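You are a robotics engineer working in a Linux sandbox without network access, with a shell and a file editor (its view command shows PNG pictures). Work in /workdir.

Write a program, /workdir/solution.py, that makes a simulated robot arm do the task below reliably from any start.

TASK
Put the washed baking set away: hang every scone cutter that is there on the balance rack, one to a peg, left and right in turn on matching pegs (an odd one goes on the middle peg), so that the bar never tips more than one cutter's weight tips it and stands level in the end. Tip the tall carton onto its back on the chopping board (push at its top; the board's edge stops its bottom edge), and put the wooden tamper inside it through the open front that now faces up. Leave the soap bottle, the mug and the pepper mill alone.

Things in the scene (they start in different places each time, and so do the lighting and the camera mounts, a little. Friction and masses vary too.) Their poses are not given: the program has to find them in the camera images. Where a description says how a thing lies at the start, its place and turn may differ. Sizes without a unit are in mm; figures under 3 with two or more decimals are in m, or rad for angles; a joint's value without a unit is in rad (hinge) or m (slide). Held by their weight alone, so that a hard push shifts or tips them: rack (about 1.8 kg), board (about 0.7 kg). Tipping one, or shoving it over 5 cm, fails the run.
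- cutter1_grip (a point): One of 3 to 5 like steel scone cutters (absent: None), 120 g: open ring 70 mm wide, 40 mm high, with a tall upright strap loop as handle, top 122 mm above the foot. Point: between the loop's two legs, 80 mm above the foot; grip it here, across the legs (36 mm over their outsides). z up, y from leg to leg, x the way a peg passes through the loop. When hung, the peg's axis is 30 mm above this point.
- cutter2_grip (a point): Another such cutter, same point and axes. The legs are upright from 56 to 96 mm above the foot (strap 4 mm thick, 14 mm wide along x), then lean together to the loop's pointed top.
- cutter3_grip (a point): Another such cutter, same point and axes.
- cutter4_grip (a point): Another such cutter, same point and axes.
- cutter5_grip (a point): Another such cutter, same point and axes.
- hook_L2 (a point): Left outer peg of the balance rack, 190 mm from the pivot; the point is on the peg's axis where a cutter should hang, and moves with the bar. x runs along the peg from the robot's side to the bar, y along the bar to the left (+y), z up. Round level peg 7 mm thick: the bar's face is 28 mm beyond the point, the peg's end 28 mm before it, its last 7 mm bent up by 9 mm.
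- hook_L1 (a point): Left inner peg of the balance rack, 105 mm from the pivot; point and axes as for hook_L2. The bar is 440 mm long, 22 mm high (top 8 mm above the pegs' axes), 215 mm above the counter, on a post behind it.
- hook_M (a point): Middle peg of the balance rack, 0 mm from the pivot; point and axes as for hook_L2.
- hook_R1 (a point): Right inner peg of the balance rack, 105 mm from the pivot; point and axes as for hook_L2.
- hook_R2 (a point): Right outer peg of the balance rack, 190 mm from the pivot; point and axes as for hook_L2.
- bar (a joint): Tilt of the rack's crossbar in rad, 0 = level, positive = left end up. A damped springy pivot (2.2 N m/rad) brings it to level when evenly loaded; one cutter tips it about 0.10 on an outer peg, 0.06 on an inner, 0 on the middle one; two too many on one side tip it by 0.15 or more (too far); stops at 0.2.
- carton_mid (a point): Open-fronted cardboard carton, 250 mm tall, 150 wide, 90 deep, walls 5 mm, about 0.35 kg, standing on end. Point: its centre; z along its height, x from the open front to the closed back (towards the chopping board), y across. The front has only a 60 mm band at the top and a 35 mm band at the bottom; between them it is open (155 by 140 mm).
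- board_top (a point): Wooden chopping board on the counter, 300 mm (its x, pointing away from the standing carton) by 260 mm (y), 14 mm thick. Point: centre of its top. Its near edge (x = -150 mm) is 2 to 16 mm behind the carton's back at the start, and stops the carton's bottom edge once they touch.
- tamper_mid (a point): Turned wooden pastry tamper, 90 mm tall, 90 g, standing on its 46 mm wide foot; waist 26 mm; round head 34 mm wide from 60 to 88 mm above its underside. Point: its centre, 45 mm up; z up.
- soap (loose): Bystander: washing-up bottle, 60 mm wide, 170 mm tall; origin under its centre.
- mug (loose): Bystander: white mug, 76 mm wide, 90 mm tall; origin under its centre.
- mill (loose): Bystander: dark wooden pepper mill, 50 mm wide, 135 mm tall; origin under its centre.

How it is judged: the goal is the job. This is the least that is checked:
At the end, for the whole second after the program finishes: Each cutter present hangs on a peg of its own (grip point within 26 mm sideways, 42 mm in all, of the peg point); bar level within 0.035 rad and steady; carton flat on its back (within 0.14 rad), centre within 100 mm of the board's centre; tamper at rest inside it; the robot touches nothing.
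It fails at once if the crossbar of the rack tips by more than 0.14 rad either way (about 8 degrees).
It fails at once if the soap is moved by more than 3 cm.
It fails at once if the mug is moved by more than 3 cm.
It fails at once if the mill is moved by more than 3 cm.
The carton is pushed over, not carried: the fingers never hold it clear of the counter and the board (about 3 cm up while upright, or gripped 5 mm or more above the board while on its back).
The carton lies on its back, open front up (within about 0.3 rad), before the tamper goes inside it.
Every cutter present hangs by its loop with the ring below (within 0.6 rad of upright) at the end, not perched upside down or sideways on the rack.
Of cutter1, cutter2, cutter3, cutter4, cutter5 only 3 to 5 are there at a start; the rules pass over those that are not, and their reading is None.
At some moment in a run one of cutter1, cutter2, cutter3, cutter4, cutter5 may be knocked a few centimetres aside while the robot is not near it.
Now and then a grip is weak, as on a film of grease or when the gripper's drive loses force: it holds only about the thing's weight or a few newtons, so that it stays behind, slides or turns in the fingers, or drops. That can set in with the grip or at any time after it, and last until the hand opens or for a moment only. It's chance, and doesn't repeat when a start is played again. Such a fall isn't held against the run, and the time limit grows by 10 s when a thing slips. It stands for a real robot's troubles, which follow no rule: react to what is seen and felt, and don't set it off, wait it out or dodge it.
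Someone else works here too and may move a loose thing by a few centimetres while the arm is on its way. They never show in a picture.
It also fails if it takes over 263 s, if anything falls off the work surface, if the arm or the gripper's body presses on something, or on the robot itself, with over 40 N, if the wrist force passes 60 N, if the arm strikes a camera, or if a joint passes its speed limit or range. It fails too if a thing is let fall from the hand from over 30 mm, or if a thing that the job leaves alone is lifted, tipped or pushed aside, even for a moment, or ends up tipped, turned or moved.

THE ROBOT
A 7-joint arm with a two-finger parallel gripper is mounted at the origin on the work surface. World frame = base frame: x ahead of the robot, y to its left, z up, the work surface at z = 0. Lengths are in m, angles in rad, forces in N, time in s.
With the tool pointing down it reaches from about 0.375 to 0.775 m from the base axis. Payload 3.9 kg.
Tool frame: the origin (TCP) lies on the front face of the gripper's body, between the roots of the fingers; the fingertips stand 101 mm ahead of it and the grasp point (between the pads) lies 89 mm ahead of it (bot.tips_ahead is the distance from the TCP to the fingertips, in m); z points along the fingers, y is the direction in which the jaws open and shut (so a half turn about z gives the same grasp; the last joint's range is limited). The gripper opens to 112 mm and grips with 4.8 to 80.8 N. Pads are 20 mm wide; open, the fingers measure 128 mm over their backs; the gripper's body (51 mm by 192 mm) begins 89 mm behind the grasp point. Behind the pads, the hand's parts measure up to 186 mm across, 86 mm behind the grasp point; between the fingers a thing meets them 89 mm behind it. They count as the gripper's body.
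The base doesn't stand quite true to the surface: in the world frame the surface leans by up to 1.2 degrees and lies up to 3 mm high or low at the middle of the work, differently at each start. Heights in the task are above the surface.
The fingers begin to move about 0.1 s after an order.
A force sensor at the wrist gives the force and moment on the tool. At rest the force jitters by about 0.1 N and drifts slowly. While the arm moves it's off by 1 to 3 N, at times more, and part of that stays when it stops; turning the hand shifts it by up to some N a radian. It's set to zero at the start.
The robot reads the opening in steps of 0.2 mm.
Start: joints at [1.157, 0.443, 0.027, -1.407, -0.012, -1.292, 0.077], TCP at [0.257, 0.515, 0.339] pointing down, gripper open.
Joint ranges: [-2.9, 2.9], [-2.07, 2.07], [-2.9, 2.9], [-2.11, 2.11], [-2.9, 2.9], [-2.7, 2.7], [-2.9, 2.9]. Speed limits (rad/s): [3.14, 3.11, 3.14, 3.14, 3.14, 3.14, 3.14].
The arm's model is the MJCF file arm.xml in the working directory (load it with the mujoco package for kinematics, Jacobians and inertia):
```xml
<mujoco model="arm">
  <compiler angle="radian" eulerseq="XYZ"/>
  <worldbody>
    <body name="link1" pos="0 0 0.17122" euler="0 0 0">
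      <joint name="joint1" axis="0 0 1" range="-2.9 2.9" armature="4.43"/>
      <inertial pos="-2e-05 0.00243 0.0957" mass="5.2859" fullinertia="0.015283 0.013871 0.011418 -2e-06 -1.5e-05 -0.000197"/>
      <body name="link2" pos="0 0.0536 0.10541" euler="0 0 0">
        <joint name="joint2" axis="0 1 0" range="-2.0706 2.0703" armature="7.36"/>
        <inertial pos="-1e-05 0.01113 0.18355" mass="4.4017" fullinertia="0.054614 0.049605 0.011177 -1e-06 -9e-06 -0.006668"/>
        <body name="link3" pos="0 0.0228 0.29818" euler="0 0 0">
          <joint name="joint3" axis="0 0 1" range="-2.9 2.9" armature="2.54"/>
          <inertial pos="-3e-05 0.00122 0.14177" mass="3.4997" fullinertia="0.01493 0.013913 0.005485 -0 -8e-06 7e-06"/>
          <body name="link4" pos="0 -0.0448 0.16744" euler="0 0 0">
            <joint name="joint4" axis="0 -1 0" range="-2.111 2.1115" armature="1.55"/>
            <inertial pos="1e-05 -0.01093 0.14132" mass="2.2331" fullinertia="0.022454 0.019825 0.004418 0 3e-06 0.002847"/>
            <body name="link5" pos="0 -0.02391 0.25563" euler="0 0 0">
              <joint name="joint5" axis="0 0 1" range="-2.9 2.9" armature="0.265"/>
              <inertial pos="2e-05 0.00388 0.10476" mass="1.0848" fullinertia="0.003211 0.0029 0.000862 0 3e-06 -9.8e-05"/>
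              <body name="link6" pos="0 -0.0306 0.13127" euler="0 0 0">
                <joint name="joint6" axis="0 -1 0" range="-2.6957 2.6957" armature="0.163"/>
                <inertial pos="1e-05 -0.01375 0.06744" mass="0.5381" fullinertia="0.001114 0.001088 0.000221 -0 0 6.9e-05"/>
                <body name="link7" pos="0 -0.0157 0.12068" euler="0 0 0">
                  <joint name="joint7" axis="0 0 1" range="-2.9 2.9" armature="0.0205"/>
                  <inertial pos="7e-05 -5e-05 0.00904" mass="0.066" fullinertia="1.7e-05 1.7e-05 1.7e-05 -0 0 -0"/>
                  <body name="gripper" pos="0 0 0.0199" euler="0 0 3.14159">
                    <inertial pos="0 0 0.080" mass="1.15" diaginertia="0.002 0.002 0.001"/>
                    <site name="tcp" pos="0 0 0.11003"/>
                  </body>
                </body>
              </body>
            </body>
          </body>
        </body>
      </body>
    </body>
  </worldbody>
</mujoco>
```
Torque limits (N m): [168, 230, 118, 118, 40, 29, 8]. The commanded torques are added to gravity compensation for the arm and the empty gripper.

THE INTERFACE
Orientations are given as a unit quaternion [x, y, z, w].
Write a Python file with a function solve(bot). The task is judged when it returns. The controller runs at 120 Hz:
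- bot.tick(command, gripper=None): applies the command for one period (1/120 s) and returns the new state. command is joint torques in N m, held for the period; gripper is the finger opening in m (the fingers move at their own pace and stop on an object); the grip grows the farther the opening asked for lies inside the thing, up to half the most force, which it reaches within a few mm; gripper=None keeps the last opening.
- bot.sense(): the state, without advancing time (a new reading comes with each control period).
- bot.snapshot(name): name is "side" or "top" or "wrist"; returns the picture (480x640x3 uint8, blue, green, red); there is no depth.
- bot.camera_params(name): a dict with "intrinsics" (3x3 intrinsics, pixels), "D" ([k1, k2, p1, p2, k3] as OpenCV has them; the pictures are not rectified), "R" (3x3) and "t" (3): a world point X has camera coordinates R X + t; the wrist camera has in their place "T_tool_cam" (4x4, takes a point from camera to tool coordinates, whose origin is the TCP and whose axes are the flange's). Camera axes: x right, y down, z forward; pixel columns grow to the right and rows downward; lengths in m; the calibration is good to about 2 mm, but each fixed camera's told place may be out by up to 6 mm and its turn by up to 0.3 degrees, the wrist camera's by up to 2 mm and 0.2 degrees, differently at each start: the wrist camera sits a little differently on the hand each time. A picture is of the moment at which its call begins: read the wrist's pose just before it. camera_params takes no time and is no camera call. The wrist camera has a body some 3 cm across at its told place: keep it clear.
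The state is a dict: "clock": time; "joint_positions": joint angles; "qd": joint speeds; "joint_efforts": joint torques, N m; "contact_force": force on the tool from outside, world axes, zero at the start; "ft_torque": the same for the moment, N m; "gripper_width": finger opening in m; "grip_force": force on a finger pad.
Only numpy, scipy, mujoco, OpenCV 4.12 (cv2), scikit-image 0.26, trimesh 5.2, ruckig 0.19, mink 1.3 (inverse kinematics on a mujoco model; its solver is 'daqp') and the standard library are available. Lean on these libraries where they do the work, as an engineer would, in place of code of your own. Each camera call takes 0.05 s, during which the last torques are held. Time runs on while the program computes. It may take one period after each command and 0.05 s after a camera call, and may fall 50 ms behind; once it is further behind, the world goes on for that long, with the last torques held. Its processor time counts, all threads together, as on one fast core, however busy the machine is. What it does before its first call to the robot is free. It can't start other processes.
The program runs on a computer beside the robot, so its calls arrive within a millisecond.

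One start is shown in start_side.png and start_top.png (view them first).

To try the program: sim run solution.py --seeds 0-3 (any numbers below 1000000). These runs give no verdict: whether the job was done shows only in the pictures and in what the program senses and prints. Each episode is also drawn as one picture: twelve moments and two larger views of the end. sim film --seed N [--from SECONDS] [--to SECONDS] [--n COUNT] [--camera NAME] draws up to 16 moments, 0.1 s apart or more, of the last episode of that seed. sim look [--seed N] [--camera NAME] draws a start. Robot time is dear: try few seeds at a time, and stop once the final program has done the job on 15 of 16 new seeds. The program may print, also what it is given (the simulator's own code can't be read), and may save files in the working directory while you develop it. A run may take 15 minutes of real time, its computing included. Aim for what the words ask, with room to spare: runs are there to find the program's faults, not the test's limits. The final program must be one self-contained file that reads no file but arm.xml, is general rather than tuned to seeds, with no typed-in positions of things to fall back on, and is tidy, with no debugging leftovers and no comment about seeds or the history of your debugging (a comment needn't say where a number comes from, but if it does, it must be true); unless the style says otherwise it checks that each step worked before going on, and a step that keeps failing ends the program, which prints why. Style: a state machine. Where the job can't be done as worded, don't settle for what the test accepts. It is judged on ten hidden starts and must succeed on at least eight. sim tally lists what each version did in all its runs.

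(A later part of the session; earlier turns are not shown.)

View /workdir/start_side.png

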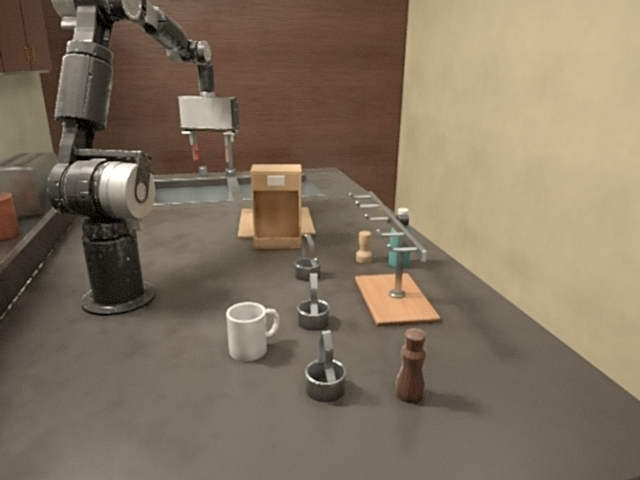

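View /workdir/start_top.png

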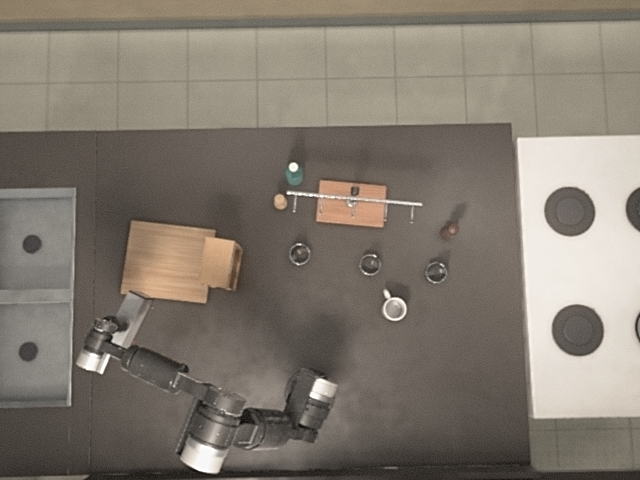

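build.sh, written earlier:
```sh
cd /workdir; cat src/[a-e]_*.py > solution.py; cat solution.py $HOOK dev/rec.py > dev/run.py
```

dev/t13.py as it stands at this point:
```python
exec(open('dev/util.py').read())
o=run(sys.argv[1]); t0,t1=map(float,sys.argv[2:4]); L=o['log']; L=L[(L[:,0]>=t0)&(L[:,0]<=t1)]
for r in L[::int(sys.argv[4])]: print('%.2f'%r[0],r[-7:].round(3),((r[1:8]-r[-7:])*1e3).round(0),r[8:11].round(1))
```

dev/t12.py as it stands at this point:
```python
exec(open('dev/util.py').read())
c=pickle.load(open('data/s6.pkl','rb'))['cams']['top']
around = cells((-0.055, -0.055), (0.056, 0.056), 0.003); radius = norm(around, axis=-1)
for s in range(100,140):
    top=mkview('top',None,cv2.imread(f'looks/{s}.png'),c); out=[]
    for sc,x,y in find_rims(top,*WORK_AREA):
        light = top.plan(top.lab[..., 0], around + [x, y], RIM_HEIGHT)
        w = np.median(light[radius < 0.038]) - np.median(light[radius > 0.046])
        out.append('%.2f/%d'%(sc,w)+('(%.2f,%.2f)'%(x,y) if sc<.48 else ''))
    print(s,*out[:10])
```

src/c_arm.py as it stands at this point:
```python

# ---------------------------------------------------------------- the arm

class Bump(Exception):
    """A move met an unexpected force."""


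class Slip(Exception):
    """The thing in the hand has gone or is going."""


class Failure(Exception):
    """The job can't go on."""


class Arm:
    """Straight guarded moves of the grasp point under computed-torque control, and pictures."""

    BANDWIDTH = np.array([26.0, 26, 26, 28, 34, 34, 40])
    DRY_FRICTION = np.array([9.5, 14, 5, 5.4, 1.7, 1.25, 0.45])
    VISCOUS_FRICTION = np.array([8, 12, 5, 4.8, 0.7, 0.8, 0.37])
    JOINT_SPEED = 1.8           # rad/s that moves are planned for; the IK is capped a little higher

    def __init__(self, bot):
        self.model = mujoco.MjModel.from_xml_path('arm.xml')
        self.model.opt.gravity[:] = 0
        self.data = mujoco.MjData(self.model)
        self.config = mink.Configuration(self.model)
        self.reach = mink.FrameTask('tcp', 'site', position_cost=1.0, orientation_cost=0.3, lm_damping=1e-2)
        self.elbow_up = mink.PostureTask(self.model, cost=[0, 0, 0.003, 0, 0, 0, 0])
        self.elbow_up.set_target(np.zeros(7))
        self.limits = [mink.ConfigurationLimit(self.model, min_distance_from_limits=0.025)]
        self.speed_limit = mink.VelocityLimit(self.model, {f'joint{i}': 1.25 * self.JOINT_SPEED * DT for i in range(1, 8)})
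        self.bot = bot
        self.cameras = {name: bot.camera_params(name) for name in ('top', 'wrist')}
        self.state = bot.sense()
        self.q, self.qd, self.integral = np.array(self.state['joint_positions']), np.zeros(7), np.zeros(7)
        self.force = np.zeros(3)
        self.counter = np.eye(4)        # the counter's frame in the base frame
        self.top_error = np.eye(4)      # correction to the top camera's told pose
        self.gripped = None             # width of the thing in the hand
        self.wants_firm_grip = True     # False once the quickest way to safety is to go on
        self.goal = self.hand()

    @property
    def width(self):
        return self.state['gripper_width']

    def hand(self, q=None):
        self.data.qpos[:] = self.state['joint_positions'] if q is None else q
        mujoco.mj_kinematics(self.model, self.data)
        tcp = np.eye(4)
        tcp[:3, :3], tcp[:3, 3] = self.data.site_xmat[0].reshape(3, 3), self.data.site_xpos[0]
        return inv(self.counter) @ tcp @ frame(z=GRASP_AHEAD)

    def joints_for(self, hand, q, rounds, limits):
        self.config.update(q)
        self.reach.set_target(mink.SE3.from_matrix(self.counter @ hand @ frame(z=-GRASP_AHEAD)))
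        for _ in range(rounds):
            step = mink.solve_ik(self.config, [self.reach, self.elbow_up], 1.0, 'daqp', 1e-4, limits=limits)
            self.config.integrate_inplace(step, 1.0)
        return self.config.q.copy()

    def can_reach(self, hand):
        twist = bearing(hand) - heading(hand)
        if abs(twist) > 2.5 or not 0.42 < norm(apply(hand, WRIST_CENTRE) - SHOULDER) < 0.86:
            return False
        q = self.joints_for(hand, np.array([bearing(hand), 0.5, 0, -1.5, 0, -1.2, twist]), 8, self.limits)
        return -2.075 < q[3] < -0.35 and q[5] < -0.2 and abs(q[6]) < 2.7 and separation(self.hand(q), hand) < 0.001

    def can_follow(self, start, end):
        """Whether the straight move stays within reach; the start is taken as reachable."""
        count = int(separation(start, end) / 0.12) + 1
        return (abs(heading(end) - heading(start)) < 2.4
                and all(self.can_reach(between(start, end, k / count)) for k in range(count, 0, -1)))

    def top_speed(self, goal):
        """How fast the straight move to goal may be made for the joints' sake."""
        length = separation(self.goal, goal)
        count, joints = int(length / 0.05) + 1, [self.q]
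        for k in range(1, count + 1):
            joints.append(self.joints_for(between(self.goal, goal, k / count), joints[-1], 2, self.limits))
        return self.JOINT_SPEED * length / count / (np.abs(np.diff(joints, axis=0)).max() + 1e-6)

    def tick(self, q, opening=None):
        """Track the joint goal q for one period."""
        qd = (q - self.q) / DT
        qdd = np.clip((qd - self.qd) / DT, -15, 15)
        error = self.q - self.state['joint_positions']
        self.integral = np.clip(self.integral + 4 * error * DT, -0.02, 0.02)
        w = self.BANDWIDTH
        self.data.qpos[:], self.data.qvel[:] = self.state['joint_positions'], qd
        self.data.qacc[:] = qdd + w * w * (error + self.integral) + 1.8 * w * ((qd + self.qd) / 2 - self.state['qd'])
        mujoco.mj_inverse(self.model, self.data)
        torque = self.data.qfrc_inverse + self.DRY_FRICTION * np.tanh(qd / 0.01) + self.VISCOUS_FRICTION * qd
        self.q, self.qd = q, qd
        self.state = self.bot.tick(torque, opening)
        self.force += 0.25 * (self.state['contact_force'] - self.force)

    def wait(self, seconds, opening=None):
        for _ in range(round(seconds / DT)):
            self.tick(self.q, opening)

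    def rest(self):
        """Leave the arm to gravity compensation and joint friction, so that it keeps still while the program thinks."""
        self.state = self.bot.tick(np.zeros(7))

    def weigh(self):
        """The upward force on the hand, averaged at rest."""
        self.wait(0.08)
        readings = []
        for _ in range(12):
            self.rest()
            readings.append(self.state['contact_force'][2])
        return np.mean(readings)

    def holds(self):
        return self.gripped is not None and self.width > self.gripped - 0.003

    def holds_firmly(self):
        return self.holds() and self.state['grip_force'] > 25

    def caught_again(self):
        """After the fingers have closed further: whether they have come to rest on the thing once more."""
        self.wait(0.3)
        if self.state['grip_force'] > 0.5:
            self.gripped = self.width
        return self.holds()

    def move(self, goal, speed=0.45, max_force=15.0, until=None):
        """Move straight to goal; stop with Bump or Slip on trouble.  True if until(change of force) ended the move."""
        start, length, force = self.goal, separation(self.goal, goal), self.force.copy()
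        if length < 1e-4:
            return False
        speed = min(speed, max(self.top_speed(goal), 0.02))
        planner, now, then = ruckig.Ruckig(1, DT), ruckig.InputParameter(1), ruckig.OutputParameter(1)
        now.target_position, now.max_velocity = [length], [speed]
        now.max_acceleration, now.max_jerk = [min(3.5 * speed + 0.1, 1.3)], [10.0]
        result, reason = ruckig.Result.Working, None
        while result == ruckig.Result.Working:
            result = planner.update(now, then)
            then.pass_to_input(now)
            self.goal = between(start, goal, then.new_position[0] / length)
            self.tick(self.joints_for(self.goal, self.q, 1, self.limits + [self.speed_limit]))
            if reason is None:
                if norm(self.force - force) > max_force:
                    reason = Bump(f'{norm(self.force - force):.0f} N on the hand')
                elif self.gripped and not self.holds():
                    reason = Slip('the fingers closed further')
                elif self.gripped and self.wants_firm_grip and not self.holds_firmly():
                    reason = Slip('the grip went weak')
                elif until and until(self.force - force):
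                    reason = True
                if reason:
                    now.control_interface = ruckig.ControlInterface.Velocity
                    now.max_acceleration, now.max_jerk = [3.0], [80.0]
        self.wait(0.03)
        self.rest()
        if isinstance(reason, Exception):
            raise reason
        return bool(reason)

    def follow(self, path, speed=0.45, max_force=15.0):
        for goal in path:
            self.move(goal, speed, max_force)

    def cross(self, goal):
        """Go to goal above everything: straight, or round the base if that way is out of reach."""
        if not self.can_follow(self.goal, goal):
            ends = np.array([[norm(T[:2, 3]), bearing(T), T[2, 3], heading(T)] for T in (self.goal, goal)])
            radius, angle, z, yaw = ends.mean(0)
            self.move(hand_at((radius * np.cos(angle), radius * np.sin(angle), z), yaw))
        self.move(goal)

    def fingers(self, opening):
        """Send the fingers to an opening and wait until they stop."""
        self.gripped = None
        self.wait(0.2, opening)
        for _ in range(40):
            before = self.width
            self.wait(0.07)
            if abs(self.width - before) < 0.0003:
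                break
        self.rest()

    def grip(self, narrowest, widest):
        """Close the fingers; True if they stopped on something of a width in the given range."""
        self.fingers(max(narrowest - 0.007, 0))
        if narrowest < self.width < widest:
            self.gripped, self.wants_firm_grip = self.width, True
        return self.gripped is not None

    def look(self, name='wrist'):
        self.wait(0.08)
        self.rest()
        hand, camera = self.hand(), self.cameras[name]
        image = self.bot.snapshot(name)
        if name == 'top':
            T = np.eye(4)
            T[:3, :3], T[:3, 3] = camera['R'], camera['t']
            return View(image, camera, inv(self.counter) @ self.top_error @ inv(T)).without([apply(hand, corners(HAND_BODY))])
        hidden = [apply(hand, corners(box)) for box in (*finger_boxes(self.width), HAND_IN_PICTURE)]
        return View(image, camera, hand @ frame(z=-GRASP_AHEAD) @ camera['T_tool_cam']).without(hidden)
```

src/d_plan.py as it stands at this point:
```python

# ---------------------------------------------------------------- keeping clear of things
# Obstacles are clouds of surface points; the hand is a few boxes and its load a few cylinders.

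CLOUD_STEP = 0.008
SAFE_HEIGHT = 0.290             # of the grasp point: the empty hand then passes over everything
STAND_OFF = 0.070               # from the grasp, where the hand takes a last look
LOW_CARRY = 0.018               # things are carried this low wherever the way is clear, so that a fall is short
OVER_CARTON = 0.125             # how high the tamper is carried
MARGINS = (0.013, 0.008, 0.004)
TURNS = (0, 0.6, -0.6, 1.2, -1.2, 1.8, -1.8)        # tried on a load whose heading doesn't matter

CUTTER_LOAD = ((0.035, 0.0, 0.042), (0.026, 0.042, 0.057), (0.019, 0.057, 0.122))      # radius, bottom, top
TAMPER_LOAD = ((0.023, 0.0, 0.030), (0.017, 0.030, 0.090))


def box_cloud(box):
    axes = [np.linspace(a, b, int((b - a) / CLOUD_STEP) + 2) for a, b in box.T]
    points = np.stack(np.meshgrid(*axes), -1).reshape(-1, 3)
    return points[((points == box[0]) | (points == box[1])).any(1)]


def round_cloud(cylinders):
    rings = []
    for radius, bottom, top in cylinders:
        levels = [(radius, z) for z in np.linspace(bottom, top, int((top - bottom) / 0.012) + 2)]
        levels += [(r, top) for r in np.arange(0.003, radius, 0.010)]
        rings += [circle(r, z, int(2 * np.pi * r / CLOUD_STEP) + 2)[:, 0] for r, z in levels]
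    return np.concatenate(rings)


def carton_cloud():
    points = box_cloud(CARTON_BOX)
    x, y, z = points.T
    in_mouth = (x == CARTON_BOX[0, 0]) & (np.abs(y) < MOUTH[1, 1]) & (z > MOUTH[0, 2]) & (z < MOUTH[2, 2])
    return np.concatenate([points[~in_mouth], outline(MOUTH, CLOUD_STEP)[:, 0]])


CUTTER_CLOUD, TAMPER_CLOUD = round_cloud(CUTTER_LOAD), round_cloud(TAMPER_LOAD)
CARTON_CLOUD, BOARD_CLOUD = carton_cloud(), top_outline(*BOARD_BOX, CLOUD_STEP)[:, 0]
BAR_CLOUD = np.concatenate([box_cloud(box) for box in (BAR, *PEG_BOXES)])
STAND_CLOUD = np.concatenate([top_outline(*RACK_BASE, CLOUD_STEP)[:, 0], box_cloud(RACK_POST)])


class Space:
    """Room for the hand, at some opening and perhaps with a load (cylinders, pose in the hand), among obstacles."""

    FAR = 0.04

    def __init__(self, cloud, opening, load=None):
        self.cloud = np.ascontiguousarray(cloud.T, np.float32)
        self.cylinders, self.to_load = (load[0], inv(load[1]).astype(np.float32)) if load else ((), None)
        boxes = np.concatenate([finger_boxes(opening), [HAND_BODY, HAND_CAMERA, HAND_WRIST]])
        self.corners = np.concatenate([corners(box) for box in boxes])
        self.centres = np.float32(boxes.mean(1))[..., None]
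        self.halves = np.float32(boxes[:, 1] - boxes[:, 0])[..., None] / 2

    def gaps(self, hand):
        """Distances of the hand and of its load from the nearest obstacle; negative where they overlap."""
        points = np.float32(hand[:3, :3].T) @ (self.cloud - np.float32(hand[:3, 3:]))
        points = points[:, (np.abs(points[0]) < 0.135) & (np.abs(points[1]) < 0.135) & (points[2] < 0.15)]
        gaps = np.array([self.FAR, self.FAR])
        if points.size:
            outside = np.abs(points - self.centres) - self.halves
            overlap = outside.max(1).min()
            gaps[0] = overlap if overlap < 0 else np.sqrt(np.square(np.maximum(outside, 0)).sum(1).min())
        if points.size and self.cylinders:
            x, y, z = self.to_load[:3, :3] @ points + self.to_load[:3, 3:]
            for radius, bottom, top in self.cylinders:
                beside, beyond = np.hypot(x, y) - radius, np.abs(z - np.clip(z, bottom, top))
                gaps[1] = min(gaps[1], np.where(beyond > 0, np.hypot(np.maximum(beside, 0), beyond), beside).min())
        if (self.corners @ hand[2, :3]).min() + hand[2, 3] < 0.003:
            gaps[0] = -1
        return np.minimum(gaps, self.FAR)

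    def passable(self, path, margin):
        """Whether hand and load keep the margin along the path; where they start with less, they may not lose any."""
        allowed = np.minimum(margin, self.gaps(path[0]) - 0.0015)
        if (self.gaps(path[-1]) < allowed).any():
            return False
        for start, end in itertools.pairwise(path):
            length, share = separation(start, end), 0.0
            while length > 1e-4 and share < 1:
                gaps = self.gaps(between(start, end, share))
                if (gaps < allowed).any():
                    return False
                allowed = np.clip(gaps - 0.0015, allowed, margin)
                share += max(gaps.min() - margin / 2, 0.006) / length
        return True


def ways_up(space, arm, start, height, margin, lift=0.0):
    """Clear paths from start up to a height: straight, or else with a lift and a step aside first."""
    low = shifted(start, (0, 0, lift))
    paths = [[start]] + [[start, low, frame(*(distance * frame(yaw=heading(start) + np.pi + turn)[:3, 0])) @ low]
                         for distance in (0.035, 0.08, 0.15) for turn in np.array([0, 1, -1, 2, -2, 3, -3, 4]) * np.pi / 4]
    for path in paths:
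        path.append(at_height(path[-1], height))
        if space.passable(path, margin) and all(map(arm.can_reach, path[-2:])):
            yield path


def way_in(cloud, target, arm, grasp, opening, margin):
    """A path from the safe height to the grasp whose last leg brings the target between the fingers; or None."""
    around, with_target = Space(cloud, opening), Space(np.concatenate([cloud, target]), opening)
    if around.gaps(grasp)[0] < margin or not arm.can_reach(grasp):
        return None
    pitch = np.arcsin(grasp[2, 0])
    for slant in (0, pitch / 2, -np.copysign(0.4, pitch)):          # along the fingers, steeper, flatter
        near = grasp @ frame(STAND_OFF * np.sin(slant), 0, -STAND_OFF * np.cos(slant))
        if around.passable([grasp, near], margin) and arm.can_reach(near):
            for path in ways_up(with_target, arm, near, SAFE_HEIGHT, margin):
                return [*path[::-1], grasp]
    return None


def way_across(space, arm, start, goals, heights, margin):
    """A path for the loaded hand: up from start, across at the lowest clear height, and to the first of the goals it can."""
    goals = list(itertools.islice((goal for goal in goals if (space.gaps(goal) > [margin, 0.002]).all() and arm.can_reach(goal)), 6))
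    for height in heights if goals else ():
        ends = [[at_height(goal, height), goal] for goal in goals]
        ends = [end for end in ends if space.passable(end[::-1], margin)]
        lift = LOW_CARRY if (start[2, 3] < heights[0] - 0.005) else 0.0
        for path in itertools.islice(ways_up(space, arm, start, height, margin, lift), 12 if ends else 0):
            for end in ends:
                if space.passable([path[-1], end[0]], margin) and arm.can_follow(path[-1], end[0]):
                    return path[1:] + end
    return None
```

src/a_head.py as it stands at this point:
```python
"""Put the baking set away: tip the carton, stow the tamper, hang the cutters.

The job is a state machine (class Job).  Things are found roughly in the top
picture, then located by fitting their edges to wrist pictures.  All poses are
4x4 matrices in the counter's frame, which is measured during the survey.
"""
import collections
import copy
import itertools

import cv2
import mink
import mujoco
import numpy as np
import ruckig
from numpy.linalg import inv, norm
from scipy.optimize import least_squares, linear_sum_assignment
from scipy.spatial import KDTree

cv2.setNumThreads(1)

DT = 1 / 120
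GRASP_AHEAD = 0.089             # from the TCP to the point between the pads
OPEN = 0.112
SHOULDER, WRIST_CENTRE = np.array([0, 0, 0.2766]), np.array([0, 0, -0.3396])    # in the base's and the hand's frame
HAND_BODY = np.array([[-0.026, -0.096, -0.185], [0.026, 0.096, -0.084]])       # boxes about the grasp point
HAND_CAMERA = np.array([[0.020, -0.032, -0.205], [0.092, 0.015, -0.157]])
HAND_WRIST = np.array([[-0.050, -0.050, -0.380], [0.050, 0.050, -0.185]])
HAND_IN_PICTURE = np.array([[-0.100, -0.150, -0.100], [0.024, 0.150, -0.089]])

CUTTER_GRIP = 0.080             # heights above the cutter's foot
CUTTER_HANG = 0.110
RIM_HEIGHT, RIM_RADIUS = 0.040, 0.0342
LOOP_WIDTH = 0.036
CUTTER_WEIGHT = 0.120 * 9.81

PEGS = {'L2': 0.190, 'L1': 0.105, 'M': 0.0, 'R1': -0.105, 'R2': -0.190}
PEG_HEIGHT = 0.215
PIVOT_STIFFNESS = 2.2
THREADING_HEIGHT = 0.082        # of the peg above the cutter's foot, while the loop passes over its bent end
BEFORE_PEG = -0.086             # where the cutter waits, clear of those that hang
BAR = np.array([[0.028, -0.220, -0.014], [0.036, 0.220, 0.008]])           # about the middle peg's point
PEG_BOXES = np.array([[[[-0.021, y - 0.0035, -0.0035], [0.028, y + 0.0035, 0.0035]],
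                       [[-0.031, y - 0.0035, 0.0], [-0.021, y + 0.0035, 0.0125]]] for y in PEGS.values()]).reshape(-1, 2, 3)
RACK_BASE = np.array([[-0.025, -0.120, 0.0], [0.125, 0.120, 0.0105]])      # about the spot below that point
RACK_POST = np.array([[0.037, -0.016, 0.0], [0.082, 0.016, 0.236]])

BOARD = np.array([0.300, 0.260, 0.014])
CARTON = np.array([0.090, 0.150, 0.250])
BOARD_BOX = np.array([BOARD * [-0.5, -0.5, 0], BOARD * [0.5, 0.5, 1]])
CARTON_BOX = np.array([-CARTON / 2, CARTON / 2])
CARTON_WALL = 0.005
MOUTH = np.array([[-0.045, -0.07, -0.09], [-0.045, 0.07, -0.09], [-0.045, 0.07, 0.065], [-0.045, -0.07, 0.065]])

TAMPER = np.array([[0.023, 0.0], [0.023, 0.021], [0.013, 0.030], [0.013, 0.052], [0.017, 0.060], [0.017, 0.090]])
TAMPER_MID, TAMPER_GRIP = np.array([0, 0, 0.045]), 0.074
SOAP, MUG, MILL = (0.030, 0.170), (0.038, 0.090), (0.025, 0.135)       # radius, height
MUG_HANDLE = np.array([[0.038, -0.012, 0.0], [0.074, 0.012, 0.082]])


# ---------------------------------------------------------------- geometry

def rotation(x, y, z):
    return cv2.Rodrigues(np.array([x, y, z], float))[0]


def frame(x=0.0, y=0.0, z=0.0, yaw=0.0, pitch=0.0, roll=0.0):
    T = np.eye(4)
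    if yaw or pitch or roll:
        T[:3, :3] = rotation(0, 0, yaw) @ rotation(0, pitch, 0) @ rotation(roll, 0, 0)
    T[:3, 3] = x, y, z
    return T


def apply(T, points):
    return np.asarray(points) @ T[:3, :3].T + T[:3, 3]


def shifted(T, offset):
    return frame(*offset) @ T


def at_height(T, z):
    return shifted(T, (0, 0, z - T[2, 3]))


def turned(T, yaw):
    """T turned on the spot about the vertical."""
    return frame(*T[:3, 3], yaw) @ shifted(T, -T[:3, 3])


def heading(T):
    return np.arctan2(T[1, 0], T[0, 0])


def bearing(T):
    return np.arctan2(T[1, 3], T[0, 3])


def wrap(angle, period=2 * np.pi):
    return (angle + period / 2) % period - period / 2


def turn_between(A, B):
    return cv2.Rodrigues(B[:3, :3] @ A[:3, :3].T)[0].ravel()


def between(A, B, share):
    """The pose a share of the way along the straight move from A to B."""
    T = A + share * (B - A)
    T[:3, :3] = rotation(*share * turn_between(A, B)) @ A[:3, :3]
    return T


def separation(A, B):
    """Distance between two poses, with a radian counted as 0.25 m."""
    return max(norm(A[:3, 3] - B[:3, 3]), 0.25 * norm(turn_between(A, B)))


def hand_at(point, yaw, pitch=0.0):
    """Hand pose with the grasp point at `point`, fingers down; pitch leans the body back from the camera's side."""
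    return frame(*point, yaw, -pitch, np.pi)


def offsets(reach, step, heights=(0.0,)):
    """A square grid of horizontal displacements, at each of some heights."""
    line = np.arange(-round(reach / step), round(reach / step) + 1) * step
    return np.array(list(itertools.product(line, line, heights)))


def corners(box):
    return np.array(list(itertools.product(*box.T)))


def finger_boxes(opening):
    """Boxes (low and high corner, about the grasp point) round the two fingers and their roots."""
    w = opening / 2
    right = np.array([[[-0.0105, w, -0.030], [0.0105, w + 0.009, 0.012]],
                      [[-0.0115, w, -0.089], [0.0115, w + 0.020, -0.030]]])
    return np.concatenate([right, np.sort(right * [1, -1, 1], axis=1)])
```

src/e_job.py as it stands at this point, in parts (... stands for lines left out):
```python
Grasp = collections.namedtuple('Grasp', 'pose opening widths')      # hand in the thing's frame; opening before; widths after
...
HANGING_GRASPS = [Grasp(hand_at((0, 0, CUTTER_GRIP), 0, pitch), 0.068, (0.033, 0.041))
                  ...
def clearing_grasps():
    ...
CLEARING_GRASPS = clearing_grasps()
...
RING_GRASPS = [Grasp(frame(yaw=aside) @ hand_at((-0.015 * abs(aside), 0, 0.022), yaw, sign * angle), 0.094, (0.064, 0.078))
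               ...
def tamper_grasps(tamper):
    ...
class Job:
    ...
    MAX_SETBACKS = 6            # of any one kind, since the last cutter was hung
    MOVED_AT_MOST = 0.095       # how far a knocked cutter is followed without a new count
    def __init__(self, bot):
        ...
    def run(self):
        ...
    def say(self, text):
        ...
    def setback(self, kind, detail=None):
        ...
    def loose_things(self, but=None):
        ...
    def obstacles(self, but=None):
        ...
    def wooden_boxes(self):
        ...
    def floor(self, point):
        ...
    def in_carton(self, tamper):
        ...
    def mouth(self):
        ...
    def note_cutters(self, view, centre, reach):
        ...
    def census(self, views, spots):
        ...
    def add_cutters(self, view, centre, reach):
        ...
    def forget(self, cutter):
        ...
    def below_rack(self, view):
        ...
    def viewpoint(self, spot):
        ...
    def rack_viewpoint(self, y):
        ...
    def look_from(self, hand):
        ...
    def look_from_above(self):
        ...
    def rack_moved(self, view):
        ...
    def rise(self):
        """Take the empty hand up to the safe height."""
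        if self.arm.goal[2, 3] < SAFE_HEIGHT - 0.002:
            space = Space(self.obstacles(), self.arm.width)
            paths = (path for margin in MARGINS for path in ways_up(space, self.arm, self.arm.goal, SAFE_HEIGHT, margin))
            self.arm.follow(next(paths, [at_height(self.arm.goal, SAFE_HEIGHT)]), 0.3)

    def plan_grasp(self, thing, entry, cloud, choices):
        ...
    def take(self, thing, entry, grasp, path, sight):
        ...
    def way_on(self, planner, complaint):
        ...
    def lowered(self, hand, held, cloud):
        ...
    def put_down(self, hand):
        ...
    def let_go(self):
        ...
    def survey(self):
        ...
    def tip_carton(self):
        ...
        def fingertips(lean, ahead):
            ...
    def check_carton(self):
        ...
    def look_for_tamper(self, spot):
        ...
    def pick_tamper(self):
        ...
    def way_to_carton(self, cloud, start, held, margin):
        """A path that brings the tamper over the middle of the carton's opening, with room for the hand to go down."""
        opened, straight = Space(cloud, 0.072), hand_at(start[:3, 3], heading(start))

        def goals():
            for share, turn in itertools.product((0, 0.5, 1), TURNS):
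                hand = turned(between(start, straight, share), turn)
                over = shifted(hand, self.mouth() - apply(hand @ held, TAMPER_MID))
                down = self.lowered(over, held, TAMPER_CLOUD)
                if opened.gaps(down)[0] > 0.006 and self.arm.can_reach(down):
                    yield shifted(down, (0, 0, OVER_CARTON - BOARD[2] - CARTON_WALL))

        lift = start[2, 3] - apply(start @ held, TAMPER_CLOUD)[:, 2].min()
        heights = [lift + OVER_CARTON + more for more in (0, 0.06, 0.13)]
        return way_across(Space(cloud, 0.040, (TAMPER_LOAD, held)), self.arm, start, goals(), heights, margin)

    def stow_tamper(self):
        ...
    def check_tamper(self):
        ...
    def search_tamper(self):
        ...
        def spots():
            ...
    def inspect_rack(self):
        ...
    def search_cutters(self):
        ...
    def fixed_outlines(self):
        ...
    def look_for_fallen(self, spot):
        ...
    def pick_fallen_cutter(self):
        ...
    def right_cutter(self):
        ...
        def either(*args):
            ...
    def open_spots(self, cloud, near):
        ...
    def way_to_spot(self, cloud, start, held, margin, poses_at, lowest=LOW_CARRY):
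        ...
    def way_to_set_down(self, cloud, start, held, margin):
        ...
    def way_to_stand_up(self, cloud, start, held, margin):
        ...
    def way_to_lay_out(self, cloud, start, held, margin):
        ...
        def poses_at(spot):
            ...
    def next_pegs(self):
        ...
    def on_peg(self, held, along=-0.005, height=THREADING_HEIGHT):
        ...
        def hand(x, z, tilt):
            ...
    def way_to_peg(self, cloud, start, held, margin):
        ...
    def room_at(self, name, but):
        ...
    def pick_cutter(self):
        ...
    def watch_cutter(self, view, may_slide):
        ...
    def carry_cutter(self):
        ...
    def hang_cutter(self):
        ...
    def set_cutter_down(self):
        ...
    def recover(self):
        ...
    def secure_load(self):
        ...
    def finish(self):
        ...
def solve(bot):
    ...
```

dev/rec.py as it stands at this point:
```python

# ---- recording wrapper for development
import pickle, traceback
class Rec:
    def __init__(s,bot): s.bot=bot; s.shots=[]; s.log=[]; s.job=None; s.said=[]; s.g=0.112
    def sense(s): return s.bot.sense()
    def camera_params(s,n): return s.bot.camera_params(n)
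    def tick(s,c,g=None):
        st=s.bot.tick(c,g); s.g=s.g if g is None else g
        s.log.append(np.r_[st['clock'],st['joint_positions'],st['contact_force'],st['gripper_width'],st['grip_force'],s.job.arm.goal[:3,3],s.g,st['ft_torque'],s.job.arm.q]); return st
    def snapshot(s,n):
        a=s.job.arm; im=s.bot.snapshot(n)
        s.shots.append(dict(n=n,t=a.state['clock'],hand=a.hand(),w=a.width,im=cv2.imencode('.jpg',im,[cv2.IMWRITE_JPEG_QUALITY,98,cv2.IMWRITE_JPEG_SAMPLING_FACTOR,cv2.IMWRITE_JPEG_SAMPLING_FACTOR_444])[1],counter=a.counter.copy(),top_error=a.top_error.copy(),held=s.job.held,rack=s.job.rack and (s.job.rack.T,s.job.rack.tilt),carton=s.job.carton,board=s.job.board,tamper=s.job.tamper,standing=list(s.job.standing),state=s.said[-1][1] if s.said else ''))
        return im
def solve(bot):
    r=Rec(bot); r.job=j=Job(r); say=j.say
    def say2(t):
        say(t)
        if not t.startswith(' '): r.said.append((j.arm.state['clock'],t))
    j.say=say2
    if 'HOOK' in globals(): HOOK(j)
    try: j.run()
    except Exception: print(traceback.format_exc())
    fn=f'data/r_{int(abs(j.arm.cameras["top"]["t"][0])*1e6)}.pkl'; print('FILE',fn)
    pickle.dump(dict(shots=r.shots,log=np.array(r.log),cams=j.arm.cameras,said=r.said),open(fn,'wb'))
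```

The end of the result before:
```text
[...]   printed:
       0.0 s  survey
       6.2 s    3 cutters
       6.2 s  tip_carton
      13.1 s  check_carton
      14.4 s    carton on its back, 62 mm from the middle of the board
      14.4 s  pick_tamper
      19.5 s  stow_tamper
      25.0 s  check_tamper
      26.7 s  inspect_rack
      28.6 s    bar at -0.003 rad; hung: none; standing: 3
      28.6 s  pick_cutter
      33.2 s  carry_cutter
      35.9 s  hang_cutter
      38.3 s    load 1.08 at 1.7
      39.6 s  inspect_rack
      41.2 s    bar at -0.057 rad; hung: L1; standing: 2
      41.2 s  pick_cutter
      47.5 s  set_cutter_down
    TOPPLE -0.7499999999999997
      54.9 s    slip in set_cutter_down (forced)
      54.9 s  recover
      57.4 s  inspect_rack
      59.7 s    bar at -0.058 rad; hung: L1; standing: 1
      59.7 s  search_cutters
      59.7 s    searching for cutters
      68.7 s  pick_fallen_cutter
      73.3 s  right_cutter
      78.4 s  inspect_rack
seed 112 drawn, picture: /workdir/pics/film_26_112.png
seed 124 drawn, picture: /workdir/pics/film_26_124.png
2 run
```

```bash
cd /workdir && sim film --seed 124 --from 77 --to 80.2 --n 16 --camera side; ls -t data | head -3
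```

```text
picture: /workdir/pics/part_1_124.png
r112.pkl
r113.pkl
r111.pkl
```

View /workdir/pics/part_1_124.png

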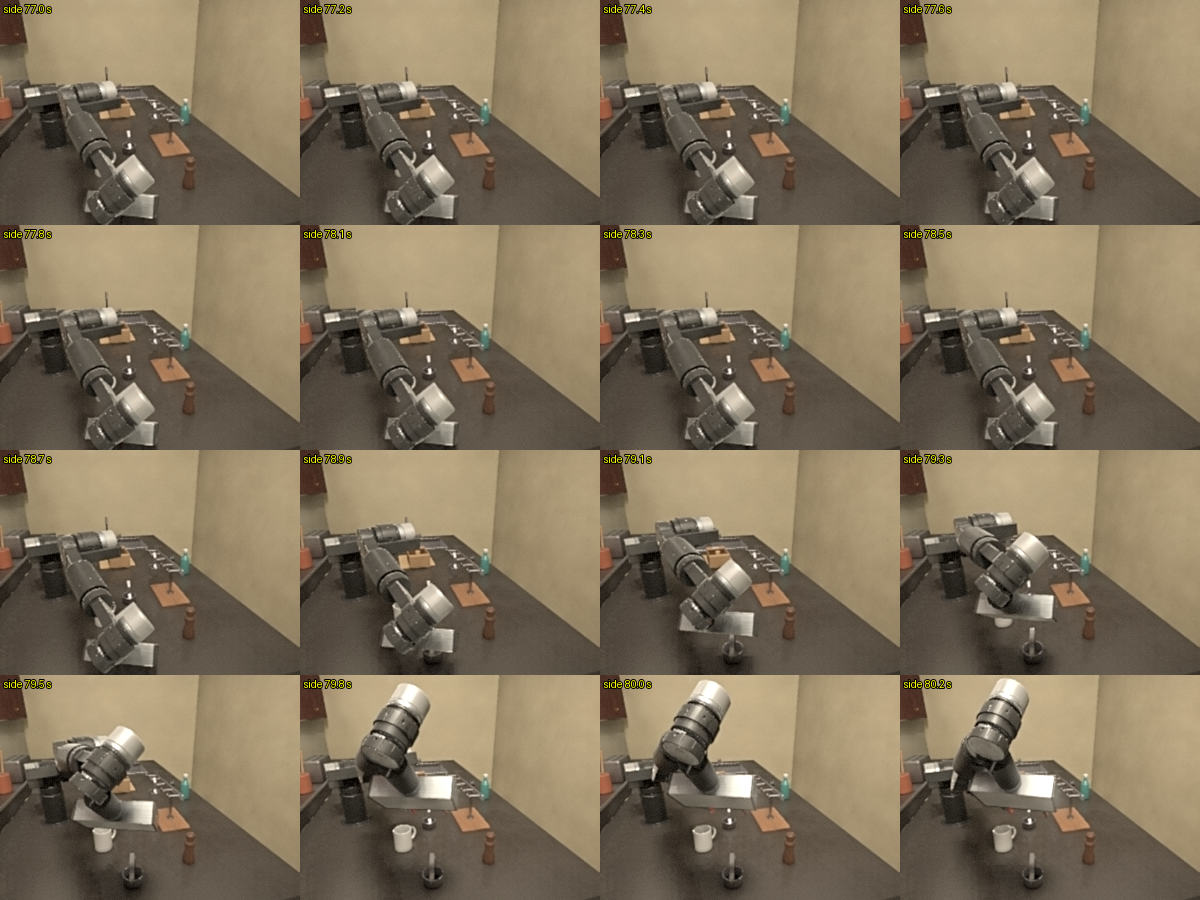

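```bash
cd /workdir && sim film --seed 124 --from 73 --to 80.2 --n 16 --camera top
```

View /workdir/pics/part_2_124.png

```text
picture: /workdir/pics/part_2_124.png
```

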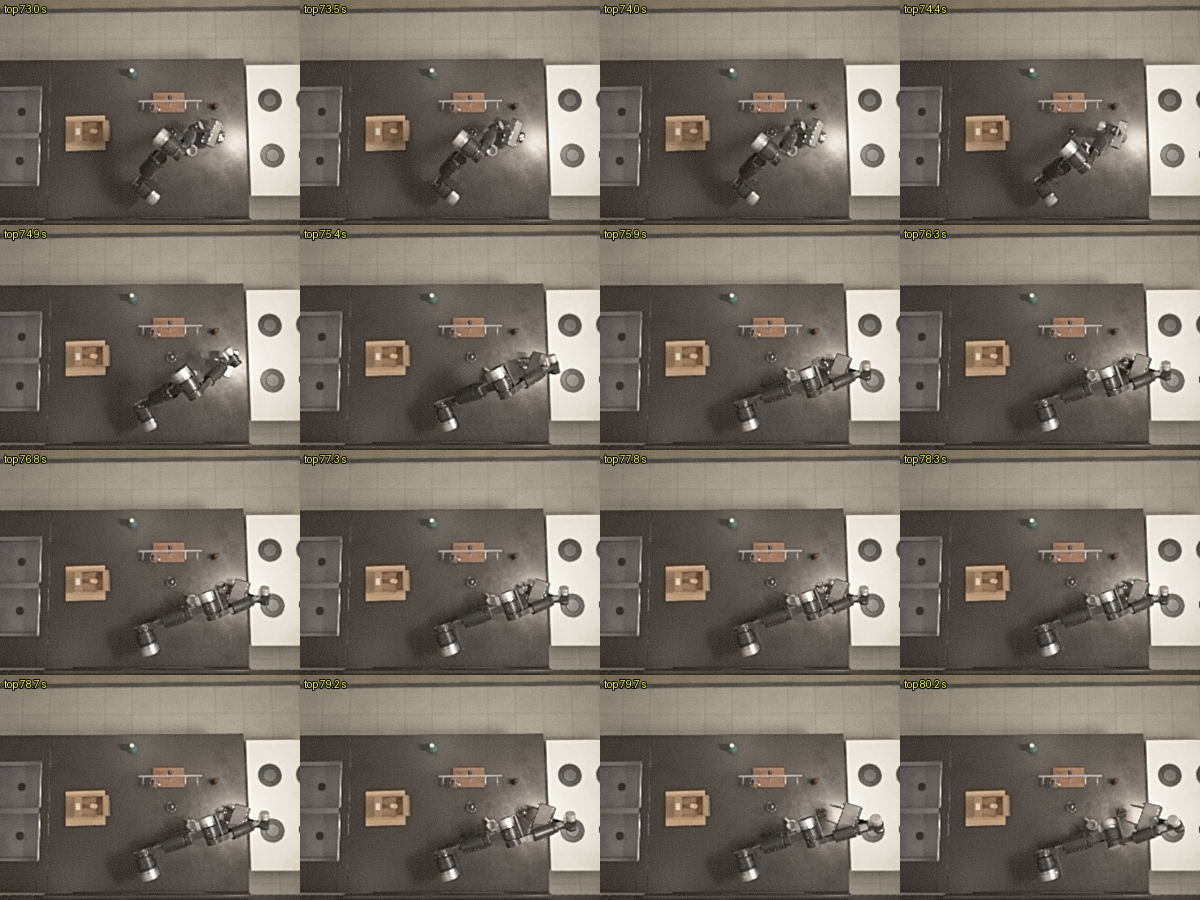

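```bash
cd /workdir && python3 - <<'P'
import inspect,mink
print(inspect.getsource(mink.ConfigurationLimit))
exec(open('dev/util.py').read())
c=pickle.load(open('data/s6.pkl','rb'))['cams']
for n in c:
    if 'R' in c[n]: print(n,-np.array(c[n]['R']).T@c[n]['t'])
for s in (5,6,104,115,121,135,120,130,111,112,113):
    L=run(s)['log']; print(s,L[:,1:8].min(0).round(2),L[:,1:8].max(0).round(2))
P
```

```text
class ConfigurationLimit(Limit):
    """Inequality constraint on joint positions in a robot model.

    Floating base joints are ignored. Slide and hinge joints are box-constrained to
    their range. A limited ball joint is constrained on its total rotation angle,
    bounded by the second element of its range (the first element is ignored,
    following MuJoCo semantics).

    .. note::

        The ball joint constraint is a first-order linearization that only bounds
        motion along the current rotation axis; motion orthogonal to the axis grows
        the angle at second order. Pair it with a velocity limit on the ball
        joint's degrees of freedom so that large steps cannot overshoot the limit.
    """

    def __init__(
        self,
        model: mujoco.MjModel,
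        gain: float = 0.95,
        min_distance_from_limits: float = 0.0,
    ):
        """Initialize configuration limits.

        Args:
            model: MuJoCo model.
            gain: Gain factor in (0, 1] that determines how fast each joint is
                allowed to move towards the joint limits at each timestep. Values lower
                ttan 1 are safer but may make the joints move slowly.
            min_distance_from_limits: Offset in meters (slide joints) or radians
                (hinge and ball joints) to be added to the limits. Positive values
                decrease the range of motion, negative values increase it (i.e.
                negative values allow penetration).
        """
        if not 0.0 < gain <= 1.0:
            raise LimitDefinitionError(
                f"{self.__class__.__name__} gain must be in the range (0, 1]"
            )

        index_list: list[int] = []  # DoF indices that are limited.
        ball_jnt_list: list[int] = []  # Limited ball joints, handled separately.
        lower = np.full(model.nq, -mujoco.mjMAXVAL)
        upper = np.full(model.nq, mujoco.mjMAXVAL)
        for jnt in range(model.njnt):
            jnt_type = model.jnt_type[jnt]
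            qpos_dim = qpos_width(jnt_type)
            jnt_range = model.jnt_range[jnt]
            padr = model.jnt_qposadr[jnt]
            # Skip free joints and joints without limits.
            if jnt_type == mujoco.mjtJoint.mjJNT_FREE or not model.jnt_limited[jnt]:
                continue
            # Ball joints bound the rotation angle and are handled separately.
            if jnt_type == mujoco.mjtJoint.mjJNT_BALL:
                ball_jnt_list.append(jnt)
                continue
            lower[padr : padr + qpos_dim] = jnt_range[0] + min_distance_from_limits
            upper[padr : padr + qpos_dim] = jnt_range[1] - min_distance_from_limits
            jnt_dim = dof_width(jnt_type)
            jnt_id = model.jnt_dofadr[jnt]
            index_list.extend(range(jnt_id, jnt_id + jnt_dim))

        self._ball_qposadr = model.jnt_qposadr[ball_jnt_list]
        self._ball_dofadr = model.jnt_dofadr[ball_jnt_list]
        self._ball_max_angle = (
            model.jnt_range[ball_jnt_list, 1] - min_distance_from_limits
        )
        if np.any(self._ball_max_angle <= 0.0):
            raise LimitDefinitionError(
                f"{self.__class__.__name__} ball joint max rotation angle must be "
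                "positive after subtracting min_distance_from_limits"
            )

        # Scratch buffers for the ball joint rows.
        n_ball = len(ball_jnt_list)
        self._ball_G = np.zeros((n_ball, model.nv))
        self._ball_h = np.empty(n_ball)
        self._phi = np.empty(3)

        self.indices = np.array(index_list)
        self.indices.setflags(write=False)

        dim = len(self.indices)
        self.projection_matrix = np.eye(model.nv)[self.indices] if dim > 0 else None

        self.lower = lower
        self.upper = upper
        self.model = model
        self.gain = gain

    def compute_qp_inequalities(
        self,
        configuration: Configuration,
        dt: float,
    ) -> Constraint:
        r"""Compute the configuration-dependent joint position limits.

        The limits are defined as:

        .. math::

            {q \ominus q_{min}} \leq \Delta q \leq {q_{max} \ominus q}

        where :math:`q \in {\cal C}` is the robot's configuration and
        :math:`\Delta q \in T_q({\cal C})` is the displacement in the tangent
        space at :math:`q`. See the :ref:`derivations` section for more information.

        Args:
            configuration: Robot configuration :math:`q`.
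            dt: Integration timestep in [s].

        Returns:
            Pair :math:`(G, h)` representing the inequality constraint as
            :math:`G \Delta q \leq h`, or ``None`` if there is no limit.
        """
        del dt  # Unused.
        if self.projection_matrix is None and len(self._ball_qposadr) == 0:
            return Constraint()

        G_list: list[np.ndarray] = []
        h_list: list[np.ndarray] = []
        q = configuration.q

        if self.projection_matrix is not None:
            # Upper.
            delta_q_max = np.empty((self.model.nv,))
            mujoco.mj_differentiatePos(
                m=self.model,
                qvel=delta_q_max,
                dt=1.0,
                qpos1=q,
                qpos2=self.upper,
            )

            # Lower.
            delta_q_min = np.empty((self.model.nv,))
            mujoco.mj_differentiatePos(
                m=self.model,
                qvel=delta_q_min,
                dt=1.0,
                # NOTE: mujoco.mj_differentiatePos does `qpos2 - qpos1` so notice the
                # order swap here compared to above.
                qpos1=self.lower,
                qpos2=q,
            )

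            p_min = self.gain * delta_q_min[self.indices]
            p_max = self.gain * delta_q_max[self.indices]
            G_list.append(self.projection_matrix)
            G_list.append(-self.projection_matrix)
            h_list.append(p_max)
            h_list.append(p_min)

        # Ball joints: a^T dq <= gain * (max_angle - angle) along the rotation axis.
        phi = self._phi
        for i, (padr, dadr, max_angle) in enumerate(
            zip(self._ball_qposadr, self._ball_dofadr, self._ball_max_angle)
        ):
            mujoco.mju_quat2Vel(phi, q[padr : padr + 4], 1.0)
            angle = float(np.linalg.norm(phi))
            axis = self._ball_G[i, dadr : dadr + 3]
            # The axis is undefined at the identity; leave the row zero.
            if angle > 1e-9:
                axis[:] = phi
                axis /= angle
            else:
                axis[:] = 0.0
            self._ball_h[i] = self.gain * (max_angle - angle)
        if len(self._ball_h) > 0:
            G_list.append(self._ball_G)
            h_list.append(self._ball_h)

        return Constraint(G=np.vstack(G_list), h=np.hstack(h_list))

side [ 0.2417 -1.1151  0.5485]
top [ 0.3276 -0.0543  2.3215]
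5 [-0.69 -0.13 -0.15 -1.91 -0.11 -1.74 -0.79] [ 1.17  0.9   0.07 -0.49  0.17 -1.04  1.3 ]
6 [-0.7  -0.09 -0.14 -2.05 -0.09 -1.61 -1.14] [ 1.17  0.76  0.08 -0.81  0.21 -0.54  0.38]
104 [-0.59 -0.05 -0.11 -1.94 -0.07 -2.   -1.23] [ 1.17  0.91  0.11 -0.45  0.21 -0.67  0.45]
Traceback (most recent call last):
  File "<stdin>", line 8, in <module>
  File "<string>", line 29, in run
_pickle.UnpicklingError: pickle data was truncated
```

```bash
cd /workdir && python3 - <<'P'
def sub(f,a,b,n=1):
    s=open(f).read(); assert s.count(a)==n,(f,a,s.count(a)); open(f,'w').write(s.replace(a,b))
f='src/c_arm.py'
sub(f,'''        self.speed_limit =''','''        self.limits[0].upper[3], self.limits[0].lower[5] = -0.25, -2.2      # elbow never straight, hand off the forearm
        self.speed_limit =''')
sub(f,"return -2.075 < q[3] < -0.35 and q[5] < -0.2 and abs(q[6]) < 2.7 and separation(self.hand(q), hand) < 0.001",
"""at_ease = -2.075 < q[3] < -0.35 and -2.1 < q[5] < -0.2 and abs(q[6]) < 2.7
        return at_ease and separation(self.hand(q), hand) < 0.001""")
f='src/d_plan.py'
sub(f,'''def ways_up(space, arm, start, height, margin, lift=0.0):
    """Clear paths from start up to a height: straight, or else with a lift and a step aside first."""''','''def ways_up(space, arm, start, height, margin, lift=0.0, straighten=False):
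    """Clear paths from start up to a height: direct, or else with a lift and a step aside first."""''')
sub(f,'''        path.append(at_height(path[-1], height))
''','''        top = at_height(path[-1], height)
        path.append(straightened(top) if straighten else top)
''')
sub('src/a_head.py','''def offsets(''','''def straightened(hand):
    return hand_at(hand[:3, 3], heading(hand))


def offsets(''')
f='src/e_job.py'
sub(f,'''        """Take the empty hand up to the safe height."""
        if self.arm.goal[2, 3] < SAFE_HEIGHT - 0.002:
            space = Space(self.obstacles(), self.arm.width)
            paths = (path for margin in MARGINS for path in ways_up(space, self.arm, self.arm.goal, SAFE_HEIGHT, margin))
            self.arm.follow(next(paths, [at_height(self.arm.goal, SAFE_HEIGHT)]), 0.3)
''','''        """Take the empty hand up to the safe height, straightening it on the way if it can't get there otherwise."""
        arm = self.arm
        if arm.goal[2, 3] < SAFE_HEIGHT - 0.002:
            space = Space(self.obstacles(), arm.width)
            paths = (path for straighten in (False, True) for margin in MARGINS
                     for path in ways_up(space, arm, arm.goal, SAFE_HEIGHT, margin, straighten=straighten))
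            path = next(paths, None)
            if path:
                arm.follow(path, 0.3)
            else:
                arm.move(straightened(at_height(arm.goal, SAFE_HEIGHT)), 0.08, 8)
''')
sub(f,"opened, straight = Space(cloud, 0.072), hand_at(start[:3, 3], heading(start))","opened = Space(cloud, 0.072)")
sub(f,"between(start, straight, share)","between(start, straightened(start), share)")
sub('dev/rec.py',"    except Exception: print(traceback.format_exc())","    except BaseException: print(traceback.format_exc()[-600:])")
P
sh build.sh; (python3 dev/mc2.py 100 110 > a1.txt 2>&1 & python3 dev/mc2.py 110 120 > a2.txt 2>&1 & python3 dev/mc.py 100 120 > a3.txt 2>&1 & python3 dev/mc.py 120 140 > a4.txt 2>&1 ; wait); cat a1.txt a2.txt | cut -c1-170;  grep -c FAIL a3.txt a4.txt; grep -c CLEAR a3.txt a4.txt
```

```text
100 [ -80 -173] r0.63 dir-1.4 b1.5 z191 lean0.45 1.1+0.9s | tamper [-33 225] r0.61 ok 1.2s
100 [ -98 -174] r0.61 dir2.2 b1.3 z78 lean0.45 0.4+0.3s | tamper [-111  251] r0.54 ok 0.5s
101 [-57 233] r0.59 dir3.1 b1.1 z78 lean0.25 0.3+0.3s | tamper [ 61 251] r0.72 ok 2.8s
101 [ -64 -160] r0.65 dir-2.5 b0.9 z185 lean0.05 2.2+2.1s | tamper [101 353] r0.78 ok 0.4s
102 [-110 -237] r0.61 dir1.2 b1.5 z75 lean0.45 0.4+0.2s | tamper [  7 362] r0.59 ok 0.4s
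102 [-173  275] r0.40 dir-2.5 b1.5 z78 lean0.45 0.8+0.7s | tamper [ 43 272] r0.61 ok 0.5s
103 [-60 175] r0.51 dir0.5 b2.1 z56 lean1.57 1.4+2.2s b0.9 z75 lean0.05 0.3+0.2s | tamper [233 437] r0.82 ok 0.6s
103 [-70  90] r0.52 dir1.1 b2.1 z188 lean1.57 2.8+1.7s b0.9 z75 lean0.05 0.2+0.1s | tamper [148 300] r0.72 ok 0.5s
104 [-119  118] r0.49 dir0.9 b1.9 z53 lean1.57 1.1+0.5s b0.9 z75 lean0.05 0.4+0.3s | tamper [ 86 167] r0.69 ok 0.5s
104 [-72 214] r0.53 dir-0.6 b1.7 z56 lean1.57 7.4+0.8s b1.1 z75 lean0.25 0.2+0.2s | tamper [117 175] r0.72 ok 2.9s
105 [-77 277] r0.48 dir-2.6 b1.5 z78 lean0.45 1.5+0.2s | tamper [ 29 296] r0.58 ok 0.5s
105 [  32 -170] r0.70 dir-2.0 FAIL 1.1s | tamper [-18 283] r0.53 ok 0.5s
106 [-223 -226] r0.53 dir-1.0 b1.5 z81 lean0.45 2.2+0.8s | tamper [-88 291] r0.53 ok 1.2s
106 [-110 -113] r0.55 dir-1.4 b1.5 z81 lean0.45 1.1+0.5s | tamper [ 41 296] r0.66 ok 0.5s
107 [-52 240] r0.62 dir1.4 b0.9 z75 lean0.05 0.5+0.4s | tamper [-106  247] r0.57 ok 0.5s
107 [  20 -149] r0.74 dir2.9 FAIL 1.3s | tamper [-59 282] r0.62 ok 1.6s
108 [-154   32] r0.51 dir0.0 b1.3 z75 lean0.45 0.3+0.2s | tamper [-15 327] r0.68 ok 0.5s
108 [-81 -92] r0.61 dir-1.5 b2.5 z56 lean1.57 13.6+1.3s b0.9 z75 lean0.05 0.2+0.2s | tamper [ 52 274] r0.73 ok 1.2s
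109 [-154  -93] r0.54 dir1.3 FAIL 25.5s | tamper [-208  288] r0.55 ok 0.6s
109 [ -86 -238] r0.65 dir2.2 b1.1 z75 lean0.25 0.6+0.5s | tamper [-86 348] r0.69 ok 0.4s
110 [-180   29] r0.43 dir-1.3 b0.9 z185 lean0.05 1.3+1.2s | tamper [ 26 283] r0.61 ok 0.5s
110 [-151  221] r0.43 dir0.0 FAIL 0.8s | tamper [ 67 319] r0.66 ok 0.4s
111 [-36  11] r0.60 dir-3.0 FAIL 1.5s | tamper [-50 526] r0.65 ok 0.5s
111 [-61 -10] r0.59 dir1.1 FAIL 1.4s | tamper [-25 491] r0.66 ok 0.4s
112 [-137  -15] r0.49 dir-2.3 b1.3 z75 lean0.45 0.6+0.4s | tamper [-65 260] r0.61 ok 0.5s
112 [-53 264] r0.63 dir-0.2 b1.7 z53 lean1.57 0.8+0.3s b1.1 z75 lean0.25 0.5+0.4s | tamper [-122  253] r0.56 ok 0.4s
113 [-96  65] r0.38 dir1.1 b2.3 z285 lean1.57 2.3+1.7s b0.9 z75 lean0.05 0.3+0.3s | tamper [ 83 255] r0.55 ok 0.5s
113 [-73  23] r0.42 dir-2.9 FAIL 1.4s | tamper [174 191] r0.63 ok 0.5s
114 [ -74 -212] r0.65 dir-0.6 b1.5 z81 lean0.45 0.5+0.2s | tamper [109 293] r0.60 ok 0.5s
114 [-147  199] r0.36 dir1.6 b0.9 z78 lean0.05 0.4+0.3s | tamper [180 330] r0.68 ok 0.4s
115 [-10 259] r0.56 dir0.3 b0.9 z78 lean0.05 1.6+0.3s | tamper [200 405] r0.78 ok 0.6s
115 [-96  56] r0.52 dir-0.7 b1.9 z185 lean1.57 2.5+1.1s b1.1 z75 lean0.25 1.3+0.3s | tamper [110 435] r0.70 ok 0.4s
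116 [-89 179] r0.54 dir0.9 b1.5 z81 lean0.45 1.6+1.2s | tamper [-104  389] r0.57 ok 0.4s
116 [-26 181] r0.60 dir-1.2 b2.1 z53 lean1.57 1.1+0.3s b0.9 z75 lean0.05 0.3+0.2s | tamper [ 37 326] r0.69 ok 0.4s
117 [-88 -34] r0.58 dir-1.2 b1.9 z185 lean1.57 3.6+1.1s b0.9 z75 lean0.05 0.2+0.1s | tamper [ 45 240] r0.66 ok 2.1s
117 [-128  105] r0.49 dir-0.1 b1.5 z78 lean0.45 0.8+0.3s | tamper [104 240] r0.72 ok 0.6s
118 [-141  -69] r0.58 dir0.9 b1.3 z75 lean0.45 0.6+0.6s | tamper [-33 294] r0.66 ok 0.4s
118 [-100 -210] r0.68 dir0.7 b1.7 z53 lean1.57 0.9+0.4s b1.1 z74 lean0.25 0.3+0.2s | tamper [-110  345] r0.59 ok 0.4s
119 [-124  114] r0.57 dir-0.1 b1.7 z53 lean1.57 0.8+0.2s b0.9 z75 lean0.05 0.2+0.2s | tamper [-73 386] r0.71 ok 0.5s
119 [-117 -195] r0.62 dir-0.2 b1.5 z78 lean0.45 0.4+0.3s | tamper [-63 396] r0.72 ok 0.4s
a3.txt:0
a4.txt:0
a3.txt:7
a4.txt:3
```

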